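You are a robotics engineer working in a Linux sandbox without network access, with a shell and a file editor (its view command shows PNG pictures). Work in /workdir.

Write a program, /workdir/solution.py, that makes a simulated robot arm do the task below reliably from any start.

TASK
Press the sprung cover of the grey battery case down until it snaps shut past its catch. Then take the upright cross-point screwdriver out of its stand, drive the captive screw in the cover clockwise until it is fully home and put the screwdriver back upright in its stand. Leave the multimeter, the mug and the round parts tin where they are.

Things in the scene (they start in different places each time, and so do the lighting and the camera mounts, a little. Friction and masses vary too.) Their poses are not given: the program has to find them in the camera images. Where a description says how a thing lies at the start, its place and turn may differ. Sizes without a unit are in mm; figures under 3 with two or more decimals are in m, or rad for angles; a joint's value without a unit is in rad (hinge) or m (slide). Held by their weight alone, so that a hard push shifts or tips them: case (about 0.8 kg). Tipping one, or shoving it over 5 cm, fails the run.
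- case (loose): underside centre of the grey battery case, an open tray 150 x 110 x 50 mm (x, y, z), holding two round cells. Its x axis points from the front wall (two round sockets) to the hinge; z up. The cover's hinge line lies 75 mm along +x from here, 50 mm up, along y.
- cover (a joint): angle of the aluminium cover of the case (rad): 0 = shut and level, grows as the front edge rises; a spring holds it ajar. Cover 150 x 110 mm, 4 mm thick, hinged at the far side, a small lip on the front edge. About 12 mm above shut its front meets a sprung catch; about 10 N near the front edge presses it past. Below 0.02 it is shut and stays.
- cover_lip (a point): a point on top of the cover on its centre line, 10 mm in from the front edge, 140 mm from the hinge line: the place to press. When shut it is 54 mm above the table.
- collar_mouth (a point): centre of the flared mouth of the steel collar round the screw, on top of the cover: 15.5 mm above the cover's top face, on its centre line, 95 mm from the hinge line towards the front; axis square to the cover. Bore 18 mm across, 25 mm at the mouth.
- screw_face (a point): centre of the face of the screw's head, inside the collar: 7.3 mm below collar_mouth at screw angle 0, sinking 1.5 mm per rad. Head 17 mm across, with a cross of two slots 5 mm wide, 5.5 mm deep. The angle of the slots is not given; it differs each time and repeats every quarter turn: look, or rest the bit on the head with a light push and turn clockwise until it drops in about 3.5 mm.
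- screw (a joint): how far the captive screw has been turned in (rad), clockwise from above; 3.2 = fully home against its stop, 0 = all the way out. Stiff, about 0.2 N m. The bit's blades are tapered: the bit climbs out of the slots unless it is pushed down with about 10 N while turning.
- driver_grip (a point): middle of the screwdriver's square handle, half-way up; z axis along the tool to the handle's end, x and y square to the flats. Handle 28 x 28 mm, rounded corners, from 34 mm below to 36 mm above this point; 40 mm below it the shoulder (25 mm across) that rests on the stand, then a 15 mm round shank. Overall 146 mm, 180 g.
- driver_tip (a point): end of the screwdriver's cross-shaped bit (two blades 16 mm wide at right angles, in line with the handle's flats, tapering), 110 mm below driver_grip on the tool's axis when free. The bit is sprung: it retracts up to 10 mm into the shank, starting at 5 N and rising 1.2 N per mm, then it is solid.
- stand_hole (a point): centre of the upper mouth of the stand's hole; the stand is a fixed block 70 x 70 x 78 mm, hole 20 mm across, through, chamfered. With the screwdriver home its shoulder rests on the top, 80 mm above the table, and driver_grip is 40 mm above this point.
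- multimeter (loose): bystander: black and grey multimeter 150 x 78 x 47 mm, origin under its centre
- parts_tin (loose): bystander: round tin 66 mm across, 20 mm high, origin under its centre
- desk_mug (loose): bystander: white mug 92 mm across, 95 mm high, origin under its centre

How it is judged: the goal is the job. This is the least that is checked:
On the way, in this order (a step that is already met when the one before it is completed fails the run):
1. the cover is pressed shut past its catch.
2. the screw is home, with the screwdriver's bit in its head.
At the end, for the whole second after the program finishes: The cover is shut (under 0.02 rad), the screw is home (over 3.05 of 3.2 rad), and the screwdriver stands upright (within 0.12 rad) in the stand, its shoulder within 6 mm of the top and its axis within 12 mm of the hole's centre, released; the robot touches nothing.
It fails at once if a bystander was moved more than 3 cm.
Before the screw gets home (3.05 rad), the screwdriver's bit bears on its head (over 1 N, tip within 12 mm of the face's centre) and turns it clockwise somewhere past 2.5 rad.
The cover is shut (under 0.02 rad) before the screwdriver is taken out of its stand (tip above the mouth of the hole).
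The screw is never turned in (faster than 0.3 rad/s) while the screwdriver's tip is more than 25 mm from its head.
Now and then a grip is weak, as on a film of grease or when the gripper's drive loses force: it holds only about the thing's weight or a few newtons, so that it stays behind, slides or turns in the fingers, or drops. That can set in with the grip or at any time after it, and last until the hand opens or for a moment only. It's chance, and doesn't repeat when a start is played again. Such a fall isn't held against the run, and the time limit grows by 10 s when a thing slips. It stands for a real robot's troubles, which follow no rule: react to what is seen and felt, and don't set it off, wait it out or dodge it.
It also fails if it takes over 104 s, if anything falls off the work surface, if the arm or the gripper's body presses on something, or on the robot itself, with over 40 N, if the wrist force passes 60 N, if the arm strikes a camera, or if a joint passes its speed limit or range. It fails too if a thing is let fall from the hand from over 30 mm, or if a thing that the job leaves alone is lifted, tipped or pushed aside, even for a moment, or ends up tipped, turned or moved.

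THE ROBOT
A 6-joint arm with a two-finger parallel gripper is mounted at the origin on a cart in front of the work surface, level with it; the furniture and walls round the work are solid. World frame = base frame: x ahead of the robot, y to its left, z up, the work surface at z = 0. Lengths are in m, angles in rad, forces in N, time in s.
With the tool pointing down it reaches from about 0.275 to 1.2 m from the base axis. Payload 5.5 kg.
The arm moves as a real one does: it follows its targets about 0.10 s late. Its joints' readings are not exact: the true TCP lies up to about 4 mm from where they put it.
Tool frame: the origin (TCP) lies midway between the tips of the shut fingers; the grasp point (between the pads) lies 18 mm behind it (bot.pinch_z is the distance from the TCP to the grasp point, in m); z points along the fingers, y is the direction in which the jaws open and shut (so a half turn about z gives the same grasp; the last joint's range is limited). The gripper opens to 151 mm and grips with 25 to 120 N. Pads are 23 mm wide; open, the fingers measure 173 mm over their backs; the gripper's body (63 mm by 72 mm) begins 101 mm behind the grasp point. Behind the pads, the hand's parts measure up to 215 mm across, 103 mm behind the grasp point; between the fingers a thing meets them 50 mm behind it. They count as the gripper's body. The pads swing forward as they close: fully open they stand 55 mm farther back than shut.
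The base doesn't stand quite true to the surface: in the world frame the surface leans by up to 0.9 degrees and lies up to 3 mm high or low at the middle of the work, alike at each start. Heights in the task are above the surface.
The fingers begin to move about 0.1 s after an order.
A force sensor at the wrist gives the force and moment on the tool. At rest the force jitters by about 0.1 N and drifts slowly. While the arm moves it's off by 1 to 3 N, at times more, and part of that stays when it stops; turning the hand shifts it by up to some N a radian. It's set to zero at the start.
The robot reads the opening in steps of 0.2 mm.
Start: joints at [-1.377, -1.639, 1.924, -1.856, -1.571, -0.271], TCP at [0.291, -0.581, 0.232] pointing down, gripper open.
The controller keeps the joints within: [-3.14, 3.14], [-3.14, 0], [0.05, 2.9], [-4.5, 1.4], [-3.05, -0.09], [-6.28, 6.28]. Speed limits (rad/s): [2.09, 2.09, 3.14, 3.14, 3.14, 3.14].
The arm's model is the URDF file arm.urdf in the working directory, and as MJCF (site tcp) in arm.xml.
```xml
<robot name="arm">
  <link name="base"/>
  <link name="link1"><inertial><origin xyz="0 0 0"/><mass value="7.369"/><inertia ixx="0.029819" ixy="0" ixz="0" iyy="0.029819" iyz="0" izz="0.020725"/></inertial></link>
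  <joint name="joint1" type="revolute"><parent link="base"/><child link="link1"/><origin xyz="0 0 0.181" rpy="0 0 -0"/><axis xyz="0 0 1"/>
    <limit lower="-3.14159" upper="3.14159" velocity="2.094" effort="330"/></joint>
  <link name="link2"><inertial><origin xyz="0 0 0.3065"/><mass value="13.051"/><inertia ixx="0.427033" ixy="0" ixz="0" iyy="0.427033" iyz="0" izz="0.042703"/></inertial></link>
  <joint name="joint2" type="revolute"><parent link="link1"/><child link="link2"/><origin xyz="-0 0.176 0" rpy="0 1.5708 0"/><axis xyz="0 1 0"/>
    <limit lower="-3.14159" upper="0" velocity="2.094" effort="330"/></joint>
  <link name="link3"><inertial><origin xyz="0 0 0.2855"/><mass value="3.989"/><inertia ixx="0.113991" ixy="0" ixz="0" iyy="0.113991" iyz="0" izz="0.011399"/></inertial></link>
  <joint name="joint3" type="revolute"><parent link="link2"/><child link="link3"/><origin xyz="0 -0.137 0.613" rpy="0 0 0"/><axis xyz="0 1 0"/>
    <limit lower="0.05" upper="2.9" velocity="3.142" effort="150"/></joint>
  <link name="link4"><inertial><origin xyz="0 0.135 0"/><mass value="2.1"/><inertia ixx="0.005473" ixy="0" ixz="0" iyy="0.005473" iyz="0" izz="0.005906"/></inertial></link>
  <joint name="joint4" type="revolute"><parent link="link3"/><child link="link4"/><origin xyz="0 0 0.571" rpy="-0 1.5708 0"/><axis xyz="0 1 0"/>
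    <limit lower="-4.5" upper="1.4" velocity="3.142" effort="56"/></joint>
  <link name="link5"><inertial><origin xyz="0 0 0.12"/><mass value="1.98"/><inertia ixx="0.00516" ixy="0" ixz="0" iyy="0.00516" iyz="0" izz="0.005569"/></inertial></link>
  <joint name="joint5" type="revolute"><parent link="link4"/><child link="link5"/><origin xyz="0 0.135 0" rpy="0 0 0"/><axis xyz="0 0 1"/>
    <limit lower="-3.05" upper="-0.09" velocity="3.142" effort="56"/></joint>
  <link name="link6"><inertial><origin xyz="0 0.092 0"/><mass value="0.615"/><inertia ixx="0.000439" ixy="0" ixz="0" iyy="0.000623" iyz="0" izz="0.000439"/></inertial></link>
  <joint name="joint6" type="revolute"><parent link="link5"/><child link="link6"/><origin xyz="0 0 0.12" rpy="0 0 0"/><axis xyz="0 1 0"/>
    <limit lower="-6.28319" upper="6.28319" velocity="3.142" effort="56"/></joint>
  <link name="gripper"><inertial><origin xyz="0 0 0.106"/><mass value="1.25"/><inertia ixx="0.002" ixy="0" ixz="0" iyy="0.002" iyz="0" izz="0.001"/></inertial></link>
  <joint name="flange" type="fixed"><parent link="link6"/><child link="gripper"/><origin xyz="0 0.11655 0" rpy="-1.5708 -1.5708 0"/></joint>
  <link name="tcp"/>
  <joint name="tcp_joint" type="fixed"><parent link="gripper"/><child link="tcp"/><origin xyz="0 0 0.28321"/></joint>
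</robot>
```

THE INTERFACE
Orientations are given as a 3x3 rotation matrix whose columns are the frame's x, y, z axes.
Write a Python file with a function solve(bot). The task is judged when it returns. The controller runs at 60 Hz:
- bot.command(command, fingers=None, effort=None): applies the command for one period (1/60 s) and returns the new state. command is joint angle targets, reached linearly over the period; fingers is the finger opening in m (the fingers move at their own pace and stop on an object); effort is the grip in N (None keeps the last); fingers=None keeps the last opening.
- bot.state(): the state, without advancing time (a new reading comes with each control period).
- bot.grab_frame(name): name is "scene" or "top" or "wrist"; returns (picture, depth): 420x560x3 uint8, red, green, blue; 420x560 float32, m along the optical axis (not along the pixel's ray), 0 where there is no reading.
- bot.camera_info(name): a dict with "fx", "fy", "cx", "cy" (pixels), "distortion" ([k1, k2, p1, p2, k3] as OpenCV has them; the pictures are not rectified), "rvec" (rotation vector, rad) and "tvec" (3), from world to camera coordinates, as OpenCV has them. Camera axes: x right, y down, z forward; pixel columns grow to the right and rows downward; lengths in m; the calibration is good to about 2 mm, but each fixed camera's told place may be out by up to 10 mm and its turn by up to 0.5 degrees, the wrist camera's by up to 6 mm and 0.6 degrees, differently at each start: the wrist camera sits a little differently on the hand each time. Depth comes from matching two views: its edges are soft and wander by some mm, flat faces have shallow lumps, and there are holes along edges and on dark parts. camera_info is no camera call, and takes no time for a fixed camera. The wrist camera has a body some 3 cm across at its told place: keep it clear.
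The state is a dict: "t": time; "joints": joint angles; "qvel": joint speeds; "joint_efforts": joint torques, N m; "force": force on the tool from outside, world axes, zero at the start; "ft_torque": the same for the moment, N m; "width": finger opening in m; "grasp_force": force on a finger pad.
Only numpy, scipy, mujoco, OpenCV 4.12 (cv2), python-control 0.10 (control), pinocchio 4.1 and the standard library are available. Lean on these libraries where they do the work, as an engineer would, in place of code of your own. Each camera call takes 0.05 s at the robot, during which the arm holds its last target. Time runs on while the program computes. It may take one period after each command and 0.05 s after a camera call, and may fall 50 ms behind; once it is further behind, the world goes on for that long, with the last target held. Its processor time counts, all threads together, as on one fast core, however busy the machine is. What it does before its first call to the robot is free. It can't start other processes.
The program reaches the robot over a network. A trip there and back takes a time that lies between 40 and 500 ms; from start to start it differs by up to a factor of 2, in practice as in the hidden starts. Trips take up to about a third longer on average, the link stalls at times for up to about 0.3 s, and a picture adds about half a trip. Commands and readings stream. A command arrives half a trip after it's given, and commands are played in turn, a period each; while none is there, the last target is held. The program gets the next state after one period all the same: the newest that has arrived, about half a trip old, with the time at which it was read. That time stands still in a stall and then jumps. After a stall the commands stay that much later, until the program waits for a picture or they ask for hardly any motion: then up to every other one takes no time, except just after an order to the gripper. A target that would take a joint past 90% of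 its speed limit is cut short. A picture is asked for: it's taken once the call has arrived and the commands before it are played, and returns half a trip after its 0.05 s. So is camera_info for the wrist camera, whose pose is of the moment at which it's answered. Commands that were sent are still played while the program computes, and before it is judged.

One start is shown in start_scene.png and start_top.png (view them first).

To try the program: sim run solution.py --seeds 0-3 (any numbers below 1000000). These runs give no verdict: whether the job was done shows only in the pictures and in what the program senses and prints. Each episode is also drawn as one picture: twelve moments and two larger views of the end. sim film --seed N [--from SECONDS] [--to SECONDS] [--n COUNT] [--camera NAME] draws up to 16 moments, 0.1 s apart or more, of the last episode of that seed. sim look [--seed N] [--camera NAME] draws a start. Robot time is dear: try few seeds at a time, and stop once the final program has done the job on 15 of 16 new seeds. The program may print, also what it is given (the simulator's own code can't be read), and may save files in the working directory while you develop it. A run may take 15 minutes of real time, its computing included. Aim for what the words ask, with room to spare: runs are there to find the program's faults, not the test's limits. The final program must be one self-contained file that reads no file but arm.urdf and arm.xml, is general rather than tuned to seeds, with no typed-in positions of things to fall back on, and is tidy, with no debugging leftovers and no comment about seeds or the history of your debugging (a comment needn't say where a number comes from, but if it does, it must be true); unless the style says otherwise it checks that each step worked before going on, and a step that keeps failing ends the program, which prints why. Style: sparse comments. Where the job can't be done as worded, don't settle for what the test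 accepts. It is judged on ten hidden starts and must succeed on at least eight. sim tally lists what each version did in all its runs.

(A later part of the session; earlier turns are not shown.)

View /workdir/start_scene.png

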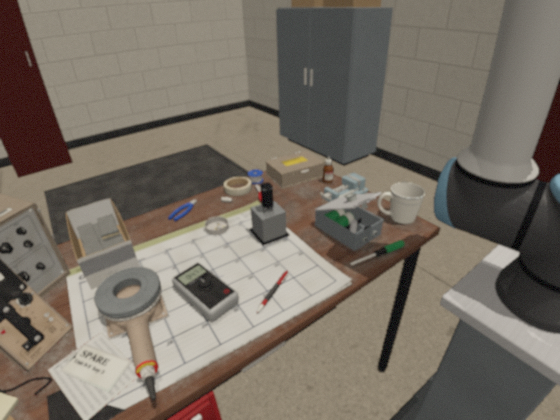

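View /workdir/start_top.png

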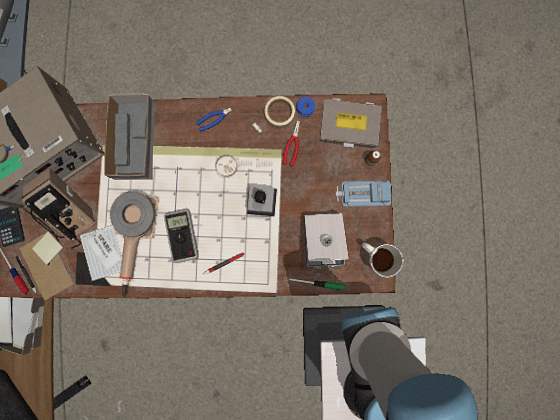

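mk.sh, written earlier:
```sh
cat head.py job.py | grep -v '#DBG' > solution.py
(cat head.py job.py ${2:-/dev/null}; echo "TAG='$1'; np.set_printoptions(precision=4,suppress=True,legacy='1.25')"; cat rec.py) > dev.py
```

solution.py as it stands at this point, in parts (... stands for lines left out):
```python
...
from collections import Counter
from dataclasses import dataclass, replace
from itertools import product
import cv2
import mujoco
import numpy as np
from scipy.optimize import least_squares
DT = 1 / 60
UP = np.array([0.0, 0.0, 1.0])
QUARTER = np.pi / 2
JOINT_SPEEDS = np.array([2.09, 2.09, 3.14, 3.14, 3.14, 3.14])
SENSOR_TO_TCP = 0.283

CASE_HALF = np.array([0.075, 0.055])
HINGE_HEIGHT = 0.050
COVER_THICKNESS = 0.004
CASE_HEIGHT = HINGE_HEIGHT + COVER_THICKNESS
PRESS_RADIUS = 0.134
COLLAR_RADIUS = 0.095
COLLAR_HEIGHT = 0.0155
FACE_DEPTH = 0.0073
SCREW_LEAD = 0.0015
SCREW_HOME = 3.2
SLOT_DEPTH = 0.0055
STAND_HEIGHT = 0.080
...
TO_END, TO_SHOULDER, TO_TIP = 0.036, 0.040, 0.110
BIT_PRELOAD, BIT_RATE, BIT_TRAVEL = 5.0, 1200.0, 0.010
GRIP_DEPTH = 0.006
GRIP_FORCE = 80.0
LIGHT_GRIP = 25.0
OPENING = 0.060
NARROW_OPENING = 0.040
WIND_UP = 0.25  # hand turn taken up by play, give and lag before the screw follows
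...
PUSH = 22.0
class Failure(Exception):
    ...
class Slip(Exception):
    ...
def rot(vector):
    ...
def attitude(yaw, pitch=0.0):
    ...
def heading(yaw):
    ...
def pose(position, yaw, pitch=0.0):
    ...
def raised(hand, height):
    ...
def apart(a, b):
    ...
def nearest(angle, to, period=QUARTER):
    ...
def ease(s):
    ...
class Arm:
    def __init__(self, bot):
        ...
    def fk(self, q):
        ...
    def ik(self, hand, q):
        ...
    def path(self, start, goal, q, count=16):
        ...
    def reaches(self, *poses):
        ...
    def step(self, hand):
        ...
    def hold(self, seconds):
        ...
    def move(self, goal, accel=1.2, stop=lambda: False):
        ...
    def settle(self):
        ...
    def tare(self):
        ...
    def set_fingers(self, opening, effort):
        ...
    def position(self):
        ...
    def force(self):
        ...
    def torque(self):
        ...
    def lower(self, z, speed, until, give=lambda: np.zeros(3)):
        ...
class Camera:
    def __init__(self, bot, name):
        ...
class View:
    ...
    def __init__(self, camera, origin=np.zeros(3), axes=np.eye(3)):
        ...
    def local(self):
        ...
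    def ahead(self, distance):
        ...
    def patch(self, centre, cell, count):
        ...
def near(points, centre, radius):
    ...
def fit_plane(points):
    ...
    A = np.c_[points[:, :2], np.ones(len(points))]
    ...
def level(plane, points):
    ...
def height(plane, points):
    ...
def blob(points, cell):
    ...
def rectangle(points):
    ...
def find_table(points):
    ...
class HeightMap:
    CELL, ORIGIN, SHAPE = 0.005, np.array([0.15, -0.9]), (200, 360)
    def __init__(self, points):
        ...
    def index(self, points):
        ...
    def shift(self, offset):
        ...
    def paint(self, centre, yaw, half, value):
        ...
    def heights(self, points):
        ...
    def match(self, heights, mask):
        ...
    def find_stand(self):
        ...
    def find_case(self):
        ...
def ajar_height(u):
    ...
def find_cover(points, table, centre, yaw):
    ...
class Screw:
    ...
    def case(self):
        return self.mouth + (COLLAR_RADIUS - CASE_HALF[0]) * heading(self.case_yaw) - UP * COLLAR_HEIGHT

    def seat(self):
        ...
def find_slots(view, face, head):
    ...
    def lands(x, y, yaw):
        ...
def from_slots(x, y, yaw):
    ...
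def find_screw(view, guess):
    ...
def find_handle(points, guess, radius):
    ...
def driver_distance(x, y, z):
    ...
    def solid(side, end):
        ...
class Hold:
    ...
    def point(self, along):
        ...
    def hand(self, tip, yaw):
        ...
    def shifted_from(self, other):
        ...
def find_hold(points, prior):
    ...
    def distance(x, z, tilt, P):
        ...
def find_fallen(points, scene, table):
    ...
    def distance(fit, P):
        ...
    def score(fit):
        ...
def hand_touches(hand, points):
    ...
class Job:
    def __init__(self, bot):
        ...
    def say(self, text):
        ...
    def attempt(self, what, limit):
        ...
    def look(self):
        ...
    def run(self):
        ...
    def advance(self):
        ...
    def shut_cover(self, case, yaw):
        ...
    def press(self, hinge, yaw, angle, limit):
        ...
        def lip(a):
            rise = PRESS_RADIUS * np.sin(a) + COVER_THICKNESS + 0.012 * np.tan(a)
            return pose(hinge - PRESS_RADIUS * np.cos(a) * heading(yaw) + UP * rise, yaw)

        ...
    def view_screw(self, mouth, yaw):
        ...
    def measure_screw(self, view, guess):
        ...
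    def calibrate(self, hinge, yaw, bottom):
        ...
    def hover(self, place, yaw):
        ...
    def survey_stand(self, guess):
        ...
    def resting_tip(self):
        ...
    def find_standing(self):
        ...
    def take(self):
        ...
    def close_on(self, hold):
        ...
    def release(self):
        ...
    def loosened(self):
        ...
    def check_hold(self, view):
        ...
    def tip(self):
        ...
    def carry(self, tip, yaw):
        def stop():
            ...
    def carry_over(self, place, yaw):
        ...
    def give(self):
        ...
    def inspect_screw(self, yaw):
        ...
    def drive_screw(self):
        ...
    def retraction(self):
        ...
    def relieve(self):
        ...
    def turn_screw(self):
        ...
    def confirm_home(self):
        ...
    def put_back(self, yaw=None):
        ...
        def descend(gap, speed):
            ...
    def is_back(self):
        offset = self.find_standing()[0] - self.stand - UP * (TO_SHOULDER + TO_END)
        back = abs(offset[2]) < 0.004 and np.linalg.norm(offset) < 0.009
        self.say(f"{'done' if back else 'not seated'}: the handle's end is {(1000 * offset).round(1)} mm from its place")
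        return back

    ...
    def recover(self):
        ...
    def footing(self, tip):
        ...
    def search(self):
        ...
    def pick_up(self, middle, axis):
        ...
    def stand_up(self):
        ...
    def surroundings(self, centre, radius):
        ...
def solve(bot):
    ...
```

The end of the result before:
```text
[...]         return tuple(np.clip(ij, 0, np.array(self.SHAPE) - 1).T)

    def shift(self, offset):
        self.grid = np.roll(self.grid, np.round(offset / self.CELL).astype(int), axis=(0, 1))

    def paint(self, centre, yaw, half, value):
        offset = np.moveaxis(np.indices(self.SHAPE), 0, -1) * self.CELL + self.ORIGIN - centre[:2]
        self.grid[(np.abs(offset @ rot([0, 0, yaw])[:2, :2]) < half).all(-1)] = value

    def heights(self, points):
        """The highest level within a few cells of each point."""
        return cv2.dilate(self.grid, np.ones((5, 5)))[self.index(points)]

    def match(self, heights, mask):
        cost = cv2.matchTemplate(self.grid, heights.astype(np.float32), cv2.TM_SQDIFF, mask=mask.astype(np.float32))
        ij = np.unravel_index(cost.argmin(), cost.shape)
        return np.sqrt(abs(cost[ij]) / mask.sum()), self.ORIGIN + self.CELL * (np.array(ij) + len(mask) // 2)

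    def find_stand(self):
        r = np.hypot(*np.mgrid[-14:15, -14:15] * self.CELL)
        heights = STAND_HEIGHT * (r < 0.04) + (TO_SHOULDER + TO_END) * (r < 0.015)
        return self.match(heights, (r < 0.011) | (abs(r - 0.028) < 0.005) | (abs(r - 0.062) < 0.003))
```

```bash
cd /workdir; sed -i 's/COLLAR_RADIUS/HINGE_TO_COLLAR/g; s/PRESS_RADIUS/HINGE_TO_PRESS/g' head.py job.py; python3 - <<'E'
s=open('/workdir/job.py').read()
s=s.replace('''        self.say(f"{'done' if back else 'not seated'}: the handle's end is {(1000 * offset).round(1)} mm from its place")''','''        self.say(f"{'done' if back else 'not seated'}: the handle is {(1000 * offset).round(1)} mm from its place")''')
s=s.replace('''        guess = Screw(hinge - HINGE_TO_COLLAR * heading(yaw) + UP * (COVER_THICKNESS + COLLAR_HEIGHT), yaw, 0.0, 1.0)
''','''        guess = Screw(hinge - HINGE_TO_COLLAR * heading(yaw) + UP * (COVER_THICKNESS + COLLAR_HEIGHT), yaw, 0.0, 1.0)
''')
open('/workdir/job.py','w').write(s)
E
sh mk.sh f; awk 'length>120{print FILENAME": "FNR": "length}' solution.py; grep -n "print(" solution.py; sim run solution.py --seeds 100-103
```

```text
559:        print(f"{self.arm.state['t']:5.1f} s  {text}")
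1036:        print(f"Stopped: {failure}")
seed 100: ran (74.07 s, 0.66 s of it while the program computed)
  peaks (forces smoothed over 0.04 s; joint_speed as a share of its limit): {'wrist_N': 23.32, 'joint_speed': 0.64}
  printed:
     12.5 s  pressed: the cover stands at 0.006 rad
     16.9 s  the screw starts at about 1.1 rad
     23.0 s  trouble with the screwdriver: it did not come along with the hand
     28.1 s  holding the screwdriver
     28.6 s  trouble with the screwdriver: the grip has changed or it has met something
     38.9 s  holding the screwdriver
     57.4 s  turned 2.40 rad; the torque ends at 0.27 N m against 0.20
     61.7 s  the slots put the screw at about 3.2 rad: home
     72.7 s  done: the handle is [ 1.8 -0.2 -0.9] mm from its place
seed 101: ran (61.38 s, 0.62 s of it while the program computed)
  peaks (forces smoothed over 0.04 s; joint_speed as a share of its limit): {'wrist_N': 24.94, 'joint_speed': 0.64}
  printed:
     13.5 s  pressed: the cover stands at 0.006 rad
     17.9 s  the screw starts at about 0.7 rad
     24.4 s  holding the screwdriver
     44.2 s  turned 2.63 rad; the torque ends at 0.26 N m against 0.19
     48.6 s  the slots put the screw at about 3.2 rad: home
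     60.0 s  done: the handle is [ 1.2 -0.5 -0.9] mm from its place
seed 102: ran (68.48 s, 0.73 s of it while the program computed)
  peaks (forces smoothed over 0.04 s; joint_speed as a share of its limit): {'wrist_N': 22.29, 'joint_speed': 0.64}
  printed:
     11.4 s  pressed: the cover stands at 0.007 rad
     15.8 s  the screw starts at about 1.2 rad
     21.4 s  holding the screwdriver
     29.9 s  trouble with the screwdriver: it has moved in the fingers
     34.7 s  holding the screwdriver
     52.4 s  turned 2.50 rad; the torque ends at 0.28 N m against 0.21
     56.6 s  the slots put the screw at about 3.5 rad: home
     67.1 s  done: the handle is [ 1.4  1.4 -0.3] mm from its place
seed 103: ran (58.93 s, 0.6 s of it while the program computed)
  peaks (forces smoothed over 0.04 s; joint_speed as a share of its limit): {'wrist_N': 22.14, 'joint_speed': 0.64}
  printed:
     12.7 s  pressed: the cover stands at 0.009 rad
     17.0 s  the screw starts at about 1.9 rad
     23.7 s  holding the screwdriver
     41.8 s  turned 1.82 rad; the torque ends at 0.28 N m against 0.21
     46.2 s  the slots put the screw at about 3.5 rad: home
     57.5 s  done: the handle is [ 1.6  1.3 -0.5] mm from its place
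seed 100 drawn, picture: /workdir/pics/film_27_100.png
seed 101 drawn, picture: /workdir/pics/film_27_101.png
seed 102 drawn, picture: /workdir/pics/film_27_102.png
seed 103 drawn, picture: /workdir/pics/film_27_103.png
4 run
```

View /workdir/pics/film_27_100.png

```bash
cd /workdir; sim run solution.py --seeds 104-107
```

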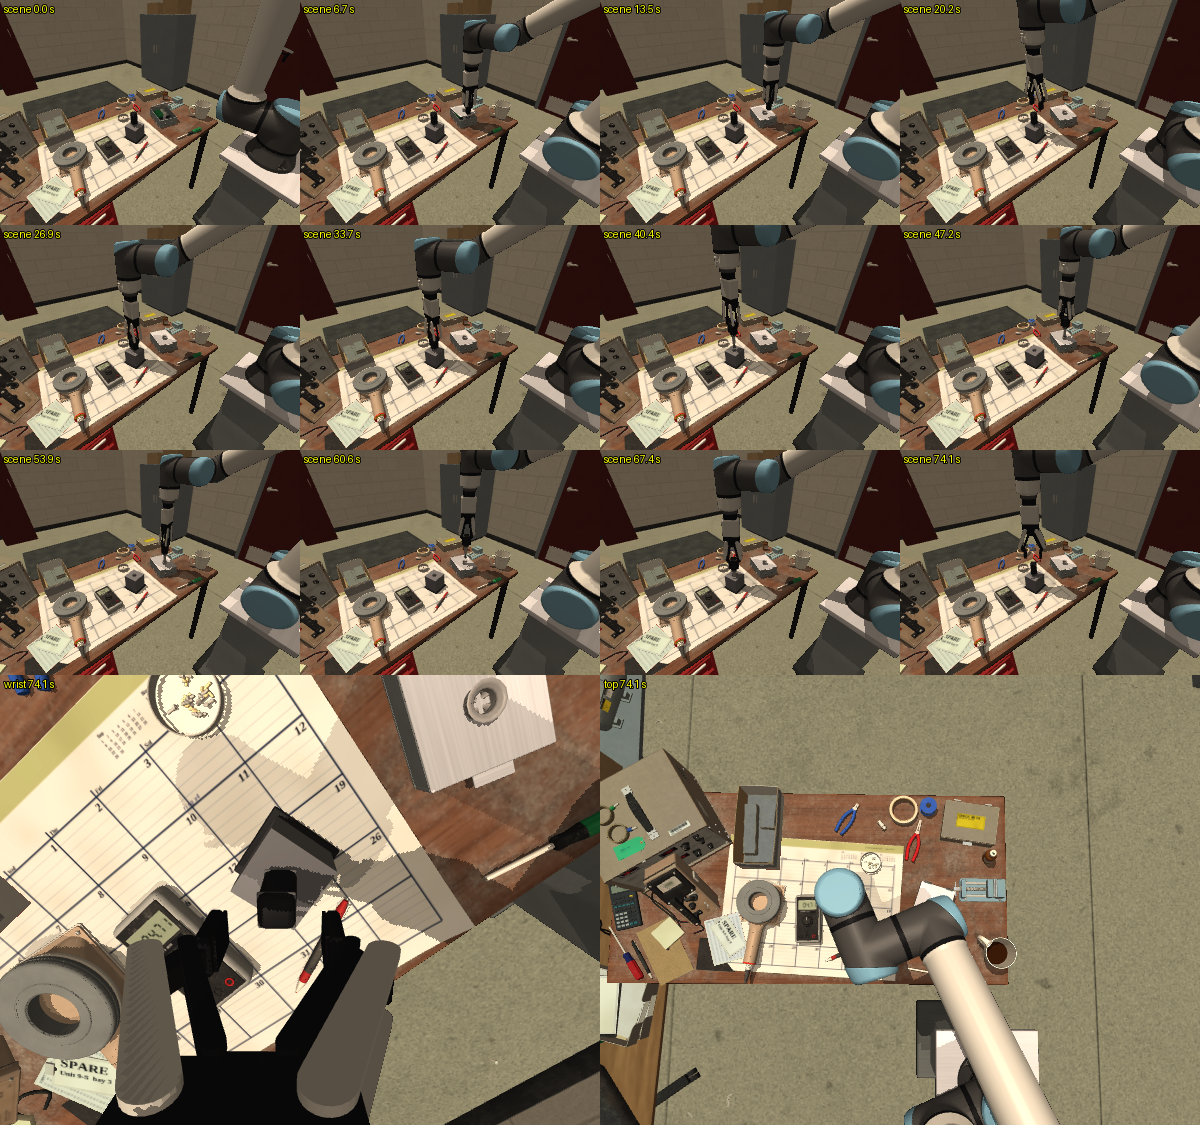

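```text
seed 104: ran (56.29 s, 0.59 s of it while the program computed)
  peaks (forces smoothed over 0.04 s; joint_speed as a share of its limit): {'wrist_N': 22.76, 'joint_speed': 0.64}
  printed:
     12.3 s  pressed: the cover stands at 0.008 rad
     16.4 s  the screw starts at about 1.1 rad
     22.2 s  holding the screwdriver
     40.2 s  turned 2.50 rad; the torque ends at 0.28 N m against 0.21
     44.3 s  the slots put the screw at about 3.4 rad: home
     54.9 s  done: the handle is [ 0.9  1.1 -0.8] mm from its place
seed 105: ran (61.62 s, 0.6 s of it while the program computed)
  peaks (forces smoothed over 0.04 s; joint_speed as a share of its limit): {'wrist_N': 23.96, 'joint_speed': 0.64}
  printed:
     13.5 s  pressed: the cover stands at 0.008 rad
     17.9 s  the screw starts at about 1.0 rad
     24.7 s  holding the screwdriver
     43.9 s  turned 2.47 rad; the torque ends at 0.26 N m against 0.19
     48.5 s  the slots put the screw at about 3.3 rad: home
     60.2 s  done: the handle is [ 2.7  0.9 -0.7] mm from its place
seed 106: ran (63.7 s, 0.58 s of it while the program computed)
  peaks (forces smoothed over 0.04 s; joint_speed as a share of its limit): {'wrist_N': 26.11, 'joint_speed': 0.64}
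  printed:
     12.7 s  pressed: the cover stands at 0.005 rad
     17.0 s  the screw starts at about 0.8 rad
     22.4 s  trouble with the screwdriver: it did not come along with the hand
     28.9 s  holding the screwdriver
     47.2 s  turned 2.57 rad; the torque ends at 0.29 N m against 0.22
     51.5 s  the slots put the screw at about 3.2 rad: home
     62.3 s  done: the handle is [ 1.9  0.7 -0.8] mm from its place
seed 107: ran (59.08 s, 0.62 s of it while the program computed)
  peaks (forces smoothed over 0.04 s; joint_speed as a share of its limit): {'wrist_N': 22.7, 'joint_speed': 0.64}
  printed:
     12.2 s  pressed: the cover stands at 0.008 rad
     16.6 s  the screw starts at about 1.1 rad
     23.0 s  holding the screwdriver
     42.4 s  turned 2.61 rad; the torque ends at 0.25 N m against 0.18
     46.9 s  the slots put the screw at about 3.4 rad: home
     57.7 s  done: the handle is [ 2.1  0.1 -0.2] mm from its place
seed 104 drawn, picture: /workdir/pics/film_31_104.png
seed 105 drawn, picture: /workdir/pics/film_31_105.png
seed 106 drawn, picture: /workdir/pics/film_31_106.png
seed 107 drawn, picture: /workdir/pics/film_31_107.png
4 run
```

```bash
cd /workdir; sim run solution.py --seeds 108-111; sim run solution.py --seeds 112-115
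```

```text
seed 108: ran (67.72 s, 0.6 s of it while the program computed)
  peaks (forces smoothed over 0.04 s; joint_speed as a share of its limit): {'wrist_N': 22.82, 'joint_speed': 0.64}
  printed:
     12.9 s  pressed: the cover stands at 0.005 rad
     17.4 s  the screw starts at about 1.1 rad
     23.8 s  trouble with the screwdriver: it did not come along with the hand
     30.3 s  holding the screwdriver
     50.0 s  turned 2.53 rad; the torque ends at 0.28 N m against 0.21
     54.5 s  the slots put the screw at about 3.5 rad: home
     66.3 s  done: the handle is [ 2.7  1.7 -0.9] mm from its place
seed 109: ran (56.28 s, 0.58 s of it while the program computed)
  peaks (forces smoothed over 0.04 s; joint_speed as a share of its limit): {'wrist_N': 22.68, 'joint_speed': 0.64}
  printed:
     12.4 s  pressed: the cover stands at 0.008 rad
     16.6 s  the screw starts at about 1.6 rad
     22.5 s  holding the screwdriver
     40.0 s  turned 1.92 rad; the torque ends at 0.27 N m against 0.21
     44.1 s  the slots put the screw at about 3.2 rad: home
     54.9 s  done: the handle is [ 1.1  1.7 -0.9] mm from its place
seed 110: ran (57.05 s, 0.61 s of it while the program computed)
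  peaks (forces smoothed over 0.04 s; joint_speed as a share of its limit): {'wrist_N': 24.05, 'joint_speed': 0.64}
  printed:
     12.7 s  pressed: the cover stands at 0.007 rad
     16.9 s  the screw starts at about 1.1 rad
     23.2 s  holding the screwdriver
     41.2 s  turned 2.30 rad; the torque ends at 0.27 N m against 0.20
     45.1 s  the slots put the screw at about 3.2 rad: home
     55.7 s  done: the handle is [ 1.4  0.7 -0.8] mm from its place
seed 111: ran (56.73 s, 0.59 s of it while the program computed)
  peaks (forces smoothed over 0.04 s; joint_speed as a share of its limit): {'wrist_N': 23.61, 'joint_speed': 0.64}
  printed:
     12.7 s  pressed: the cover stands at 0.004 rad
     16.9 s  the screw starts at about 1.2 rad
     22.7 s  holding the screwdriver
     40.7 s  turned 2.30 rad; the torque ends at 0.28 N m against 0.21
     44.8 s  the slots put the screw at about 3.3 rad: home
     55.3 s  done: the handle is [ 1.8  0.  -1. ] mm from its place
seed 108 drawn, picture: /workdir/pics/film_35_108.png
seed 109 drawn, picture: /workdir/pics/film_35_109.png
seed 110 drawn, picture: /workdir/pics/film_35_110.png
seed 111 drawn, picture: /workdir/pics/film_35_111.png
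4 run
seed 112: ran (57.49 s, 0.59 s of it while the program computed)
  peaks (forces smoothed over 0.04 s; joint_speed as a share of its limit): {'wrist_N': 21.87, 'joint_speed': 0.64}
  printed:
     12.4 s  pressed: the cover stands at 0.007 rad
     16.7 s  the screw starts at about 1.4 rad
     23.1 s  holding the screwdriver
     41.4 s  turned 2.20 rad; the torque ends at 0.29 N m against 0.23
     45.7 s  the slots put the screw at about 3.4 rad: home
     56.1 s  done: the handle is [ 0.  -0.9 -0.8] mm from its place
seed 113: ran (57.33 s, 0.57 s of it while the program computed)
  peaks (forces smoothed over 0.04 s; joint_speed as a share of its limit): {'wrist_N': 23.31, 'joint_speed': 0.64}
  printed:
     11.9 s  pressed: the cover stands at 0.007 rad
     16.2 s  the screw starts at about 1.0 rad
     21.8 s  holding the screwdriver
     40.6 s  turned 2.58 rad; the torque ends at 0.26 N m against 0.19
     44.8 s  the slots put the screw at about 3.3 rad: home
     55.9 s  done: the handle is [ 2.1  1.1 -0.6] mm from its place
seed 114: ran (57.93 s, 0.59 s of it while the program computed)
  peaks (forces smoothed over 0.04 s; joint_speed as a share of its limit): {'wrist_N': 24.17, 'joint_speed': 0.64}
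  printed:
     12.0 s  pressed: the cover stands at 0.010 rad
     16.3 s  the screw starts at about 1.6 rad
     23.1 s  holding the screwdriver
     40.9 s  turned 1.86 rad; the torque ends at 0.29 N m against 0.22
     45.1 s  the slots put the screw at about 3.2 rad: home
     56.5 s  done: the handle is [ 2.   1.4 -1.1] mm from its place
seed 115: ran (57.53 s, 0.58 s of it while the program computed)
  peaks (forces smoothed over 0.04 s; joint_speed as a share of its limit): {'wrist_N': 23.65, 'joint_speed': 0.65}
  printed:
     11.9 s  pressed: the cover stands at 0.006 rad
     16.3 s  the screw starts at about 1.3 rad
     22.3 s  holding the screwdriver
     40.4 s  turned 2.17 rad; the torque ends at 0.28 N m against 0.21
     44.8 s  the slots put the screw at about 3.3 rad: home
     56.1 s  done: the handle is [ 2.5  1.6 -0.9] mm from its place
seed 112 drawn, picture: /workdir/pics/film_39_112.png
seed 113 drawn, picture: /workdir/pics/film_39_113.png
seed 114 drawn, picture: /workdir/pics/film_39_114.png
seed 115 drawn, picture: /workdir/pics/film_39_115.png
4 run
```

```bash
cd /workdir; python3 -c "
import cv2,glob,numpy as np
T=[]
for s in range(100,116):
    im=cv2.imread(glob.glob(f'pics/film_*_{s}.png')[0]); t=np.hstack([im[:225,:300][40:190,60:260],im[450:675,900:][40:190,60:260]]); t=cv2.resize(t,(500,188),interpolation=cv2.INTER_CUBIC)
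    t=np.vstack([t,cv2.resize(im[675:,:600],(500,375))[:290]]); cv2.putText(t,str(s),(5,20),0,.7,(0,255,255),2); T.append(t)
cv2.imwrite('m.png',np.vstack([np.hstack(T[i:i+4]) for i in range(0,16,4)]))"; sim tally; mkdir -p dev; mv base.py perc.py p1.py p2.py probe*.py rec.py lib.py pl.py offl.py inj*.py head.py job.py mk.sh dev.py data m2.png m3.png dev/; rm -rf __pycache__; grep -c DBG solution.py; ls
```

View /workdir/m.png

```text
version 1, probe0.py: 2 runs, on seeds 0-1; peak wrist force 0 N, highest fall 0 mm, largest shift of a thing to be left alone 0 mm
version 2, probe1.py: 2 runs, on seeds 0-1; peak wrist force 5 N, highest fall 0 mm, largest shift of a thing to be left alone 0 mm
version 3, probe2.py: 2 runs, on seeds 1-2; peak wrist force 61 N, highest fall 0 mm, largest shift of a thing to be left alone 0 mm
version 4, dev.py: 2 runs, on seeds 3-4; peak wrist force 16 N, highest fall 0 mm, largest shift of a thing to be left alone 0 mm
version 5, dev.py: 2 runs, on seeds 4-5; peak wrist force 25 N, highest fall 0 mm, largest shift of a thing to be left alone 0 mm
version 6, dev.py: 1 runs, on seeds 5; peak wrist force 22 N, highest fall 18 mm, largest shift of a thing to be left alone 0 mm
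version 7, dev.py: 1 runs, on seeds 5; peak wrist force 22 N, highest fall 23 mm, largest shift of a thing to be left alone 0 mm
version 8, dev.py: 6 runs, on seeds 6-11; peak wrist force 23 N, highest fall 0 mm, largest shift of a thing to be left alone 0 mm
version 9, dev.py: 2 runs, on seeds 11-12; peak wrist force 33 N, highest fall 8 mm, largest shift of a thing to be left alone 0 mm
version 10, dev.py: 1 runs, on seeds 12; peak wrist force 64 N, highest fall 25 mm, largest shift of a thing to be left alone 0 mm
version 11, dev.py: 2 runs, on seeds 12-13; peak wrist force 31 N, highest fall 12 mm, largest shift of a thing to be left alone 0 mm
version 12, solution.py as it stands: 16 runs, on seeds 100-115; peak wrist force 26 N, highest fall 0 mm, largest shift of a thing to be left alone 0 mm
0
arm.urdf
arm.xml
dev
m.png
pics
solution.py
start_scene.png
start_top.png
```

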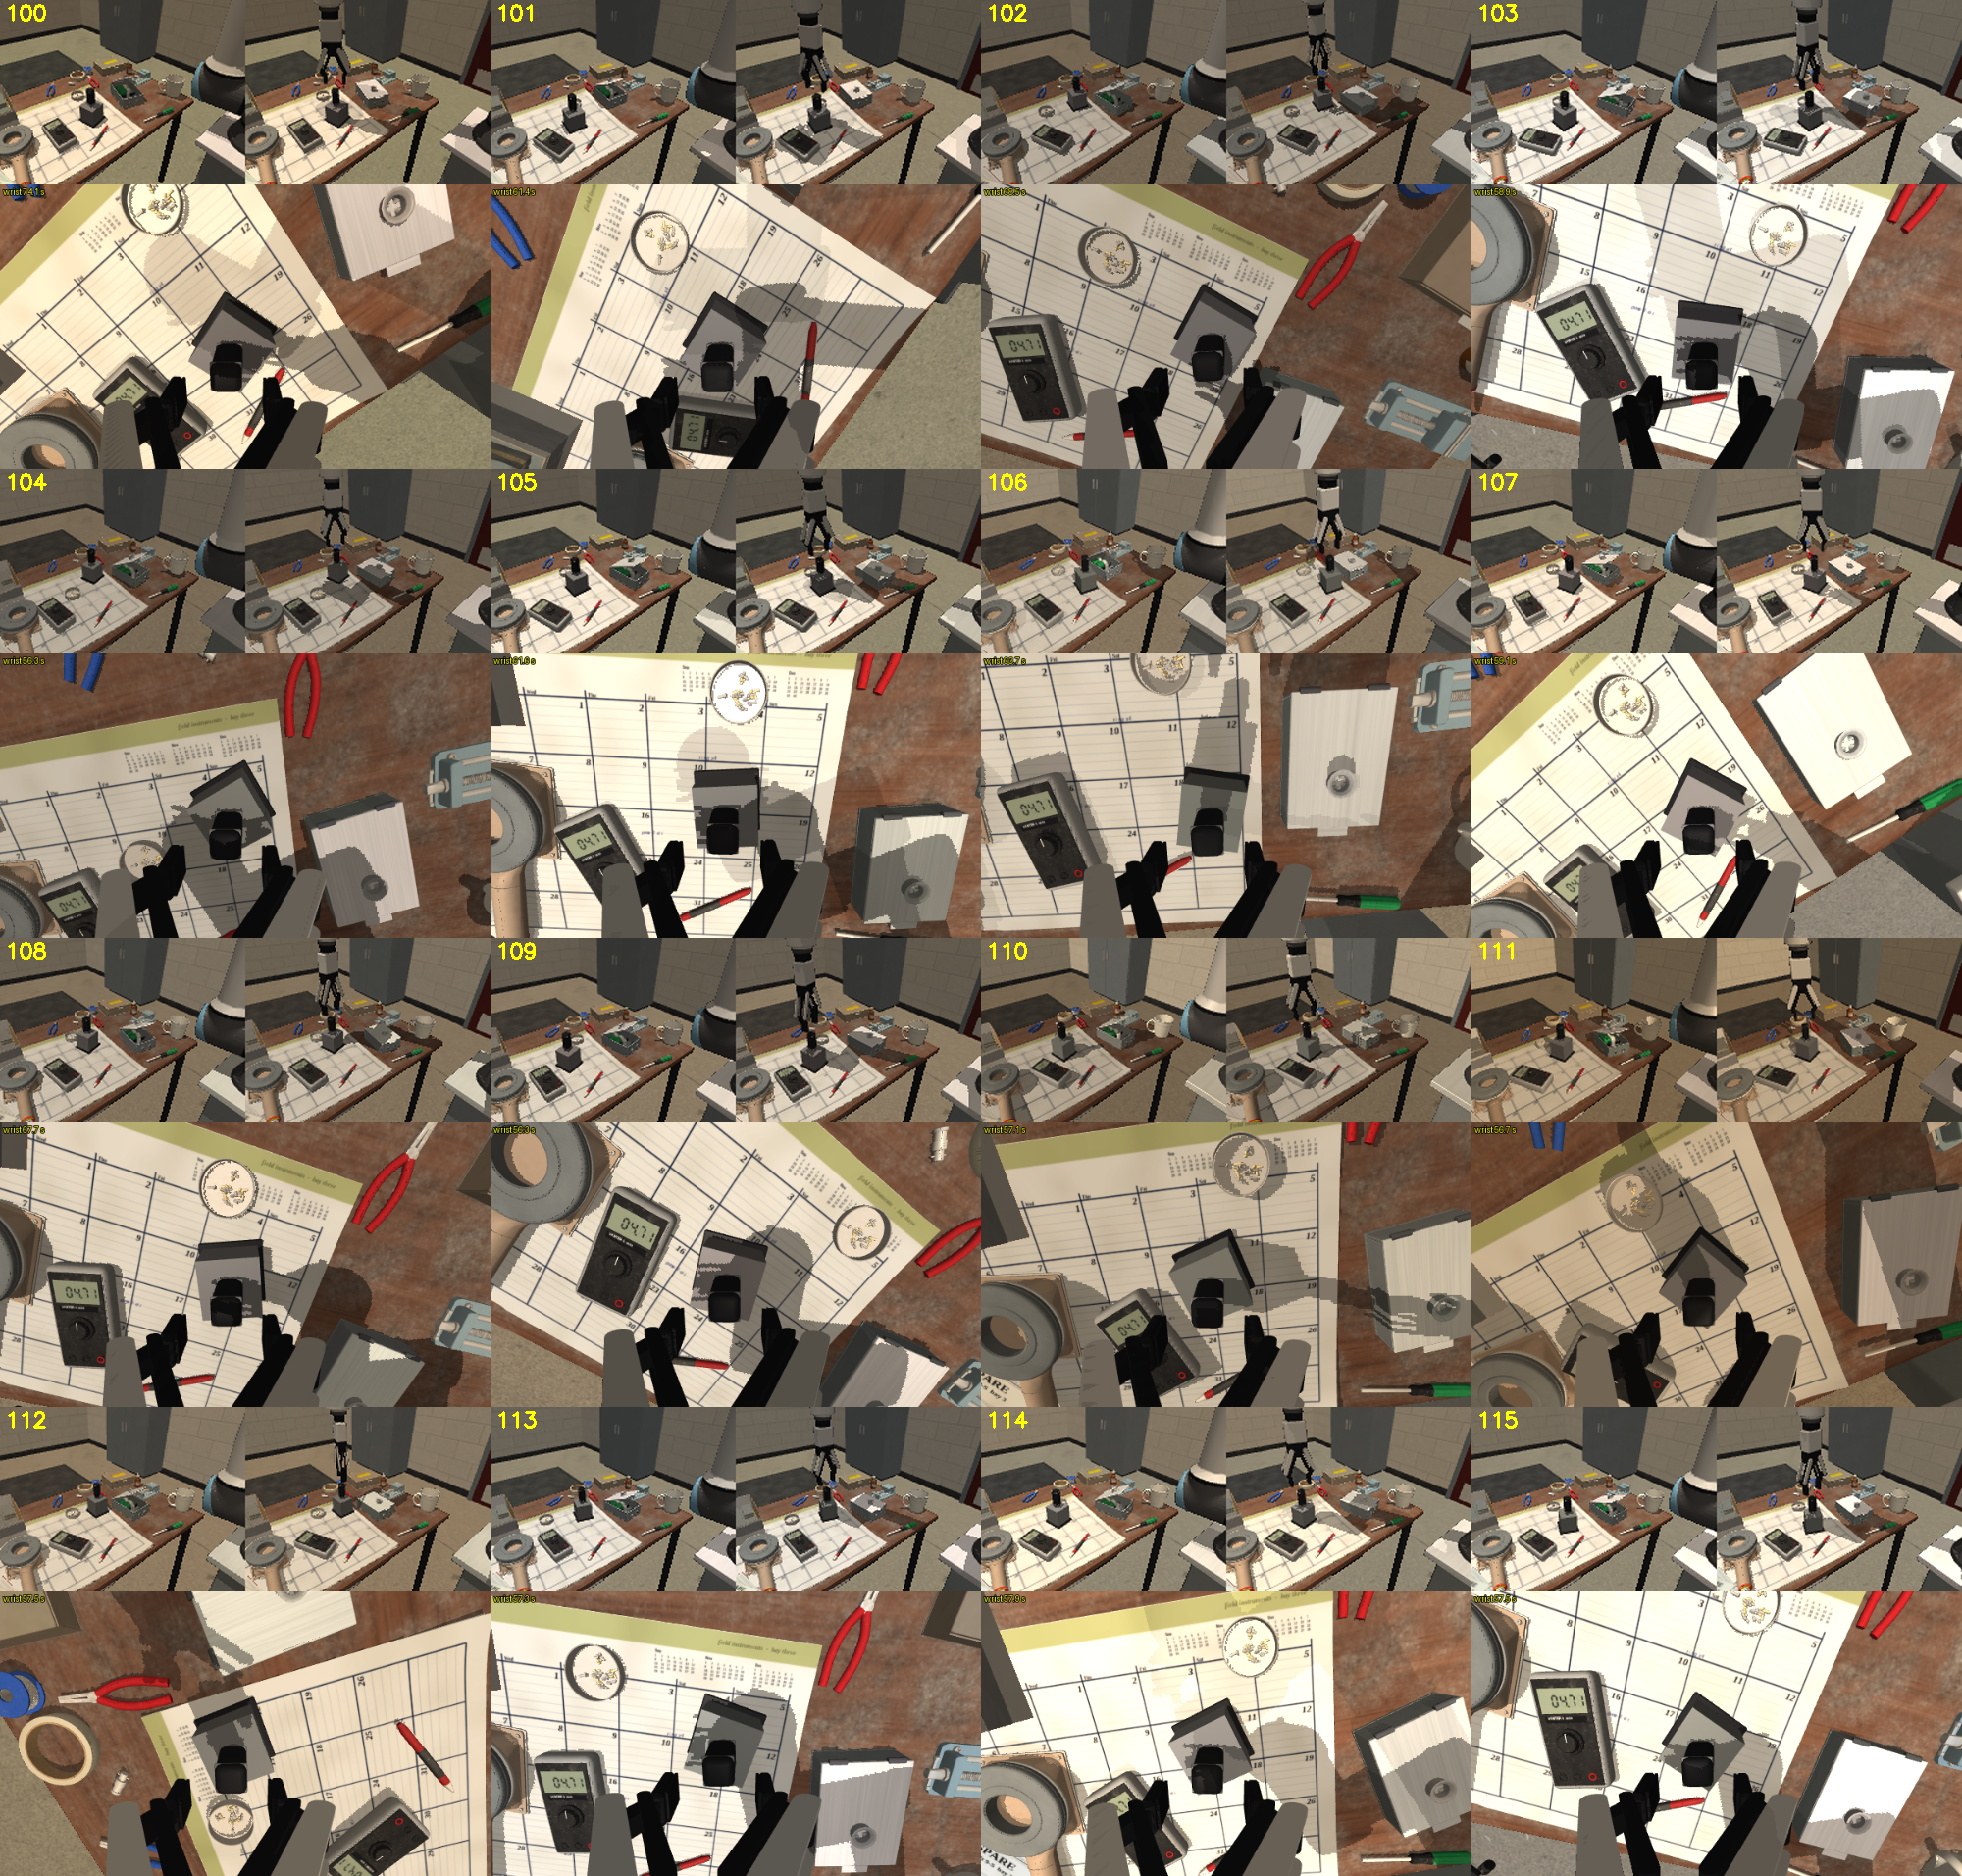

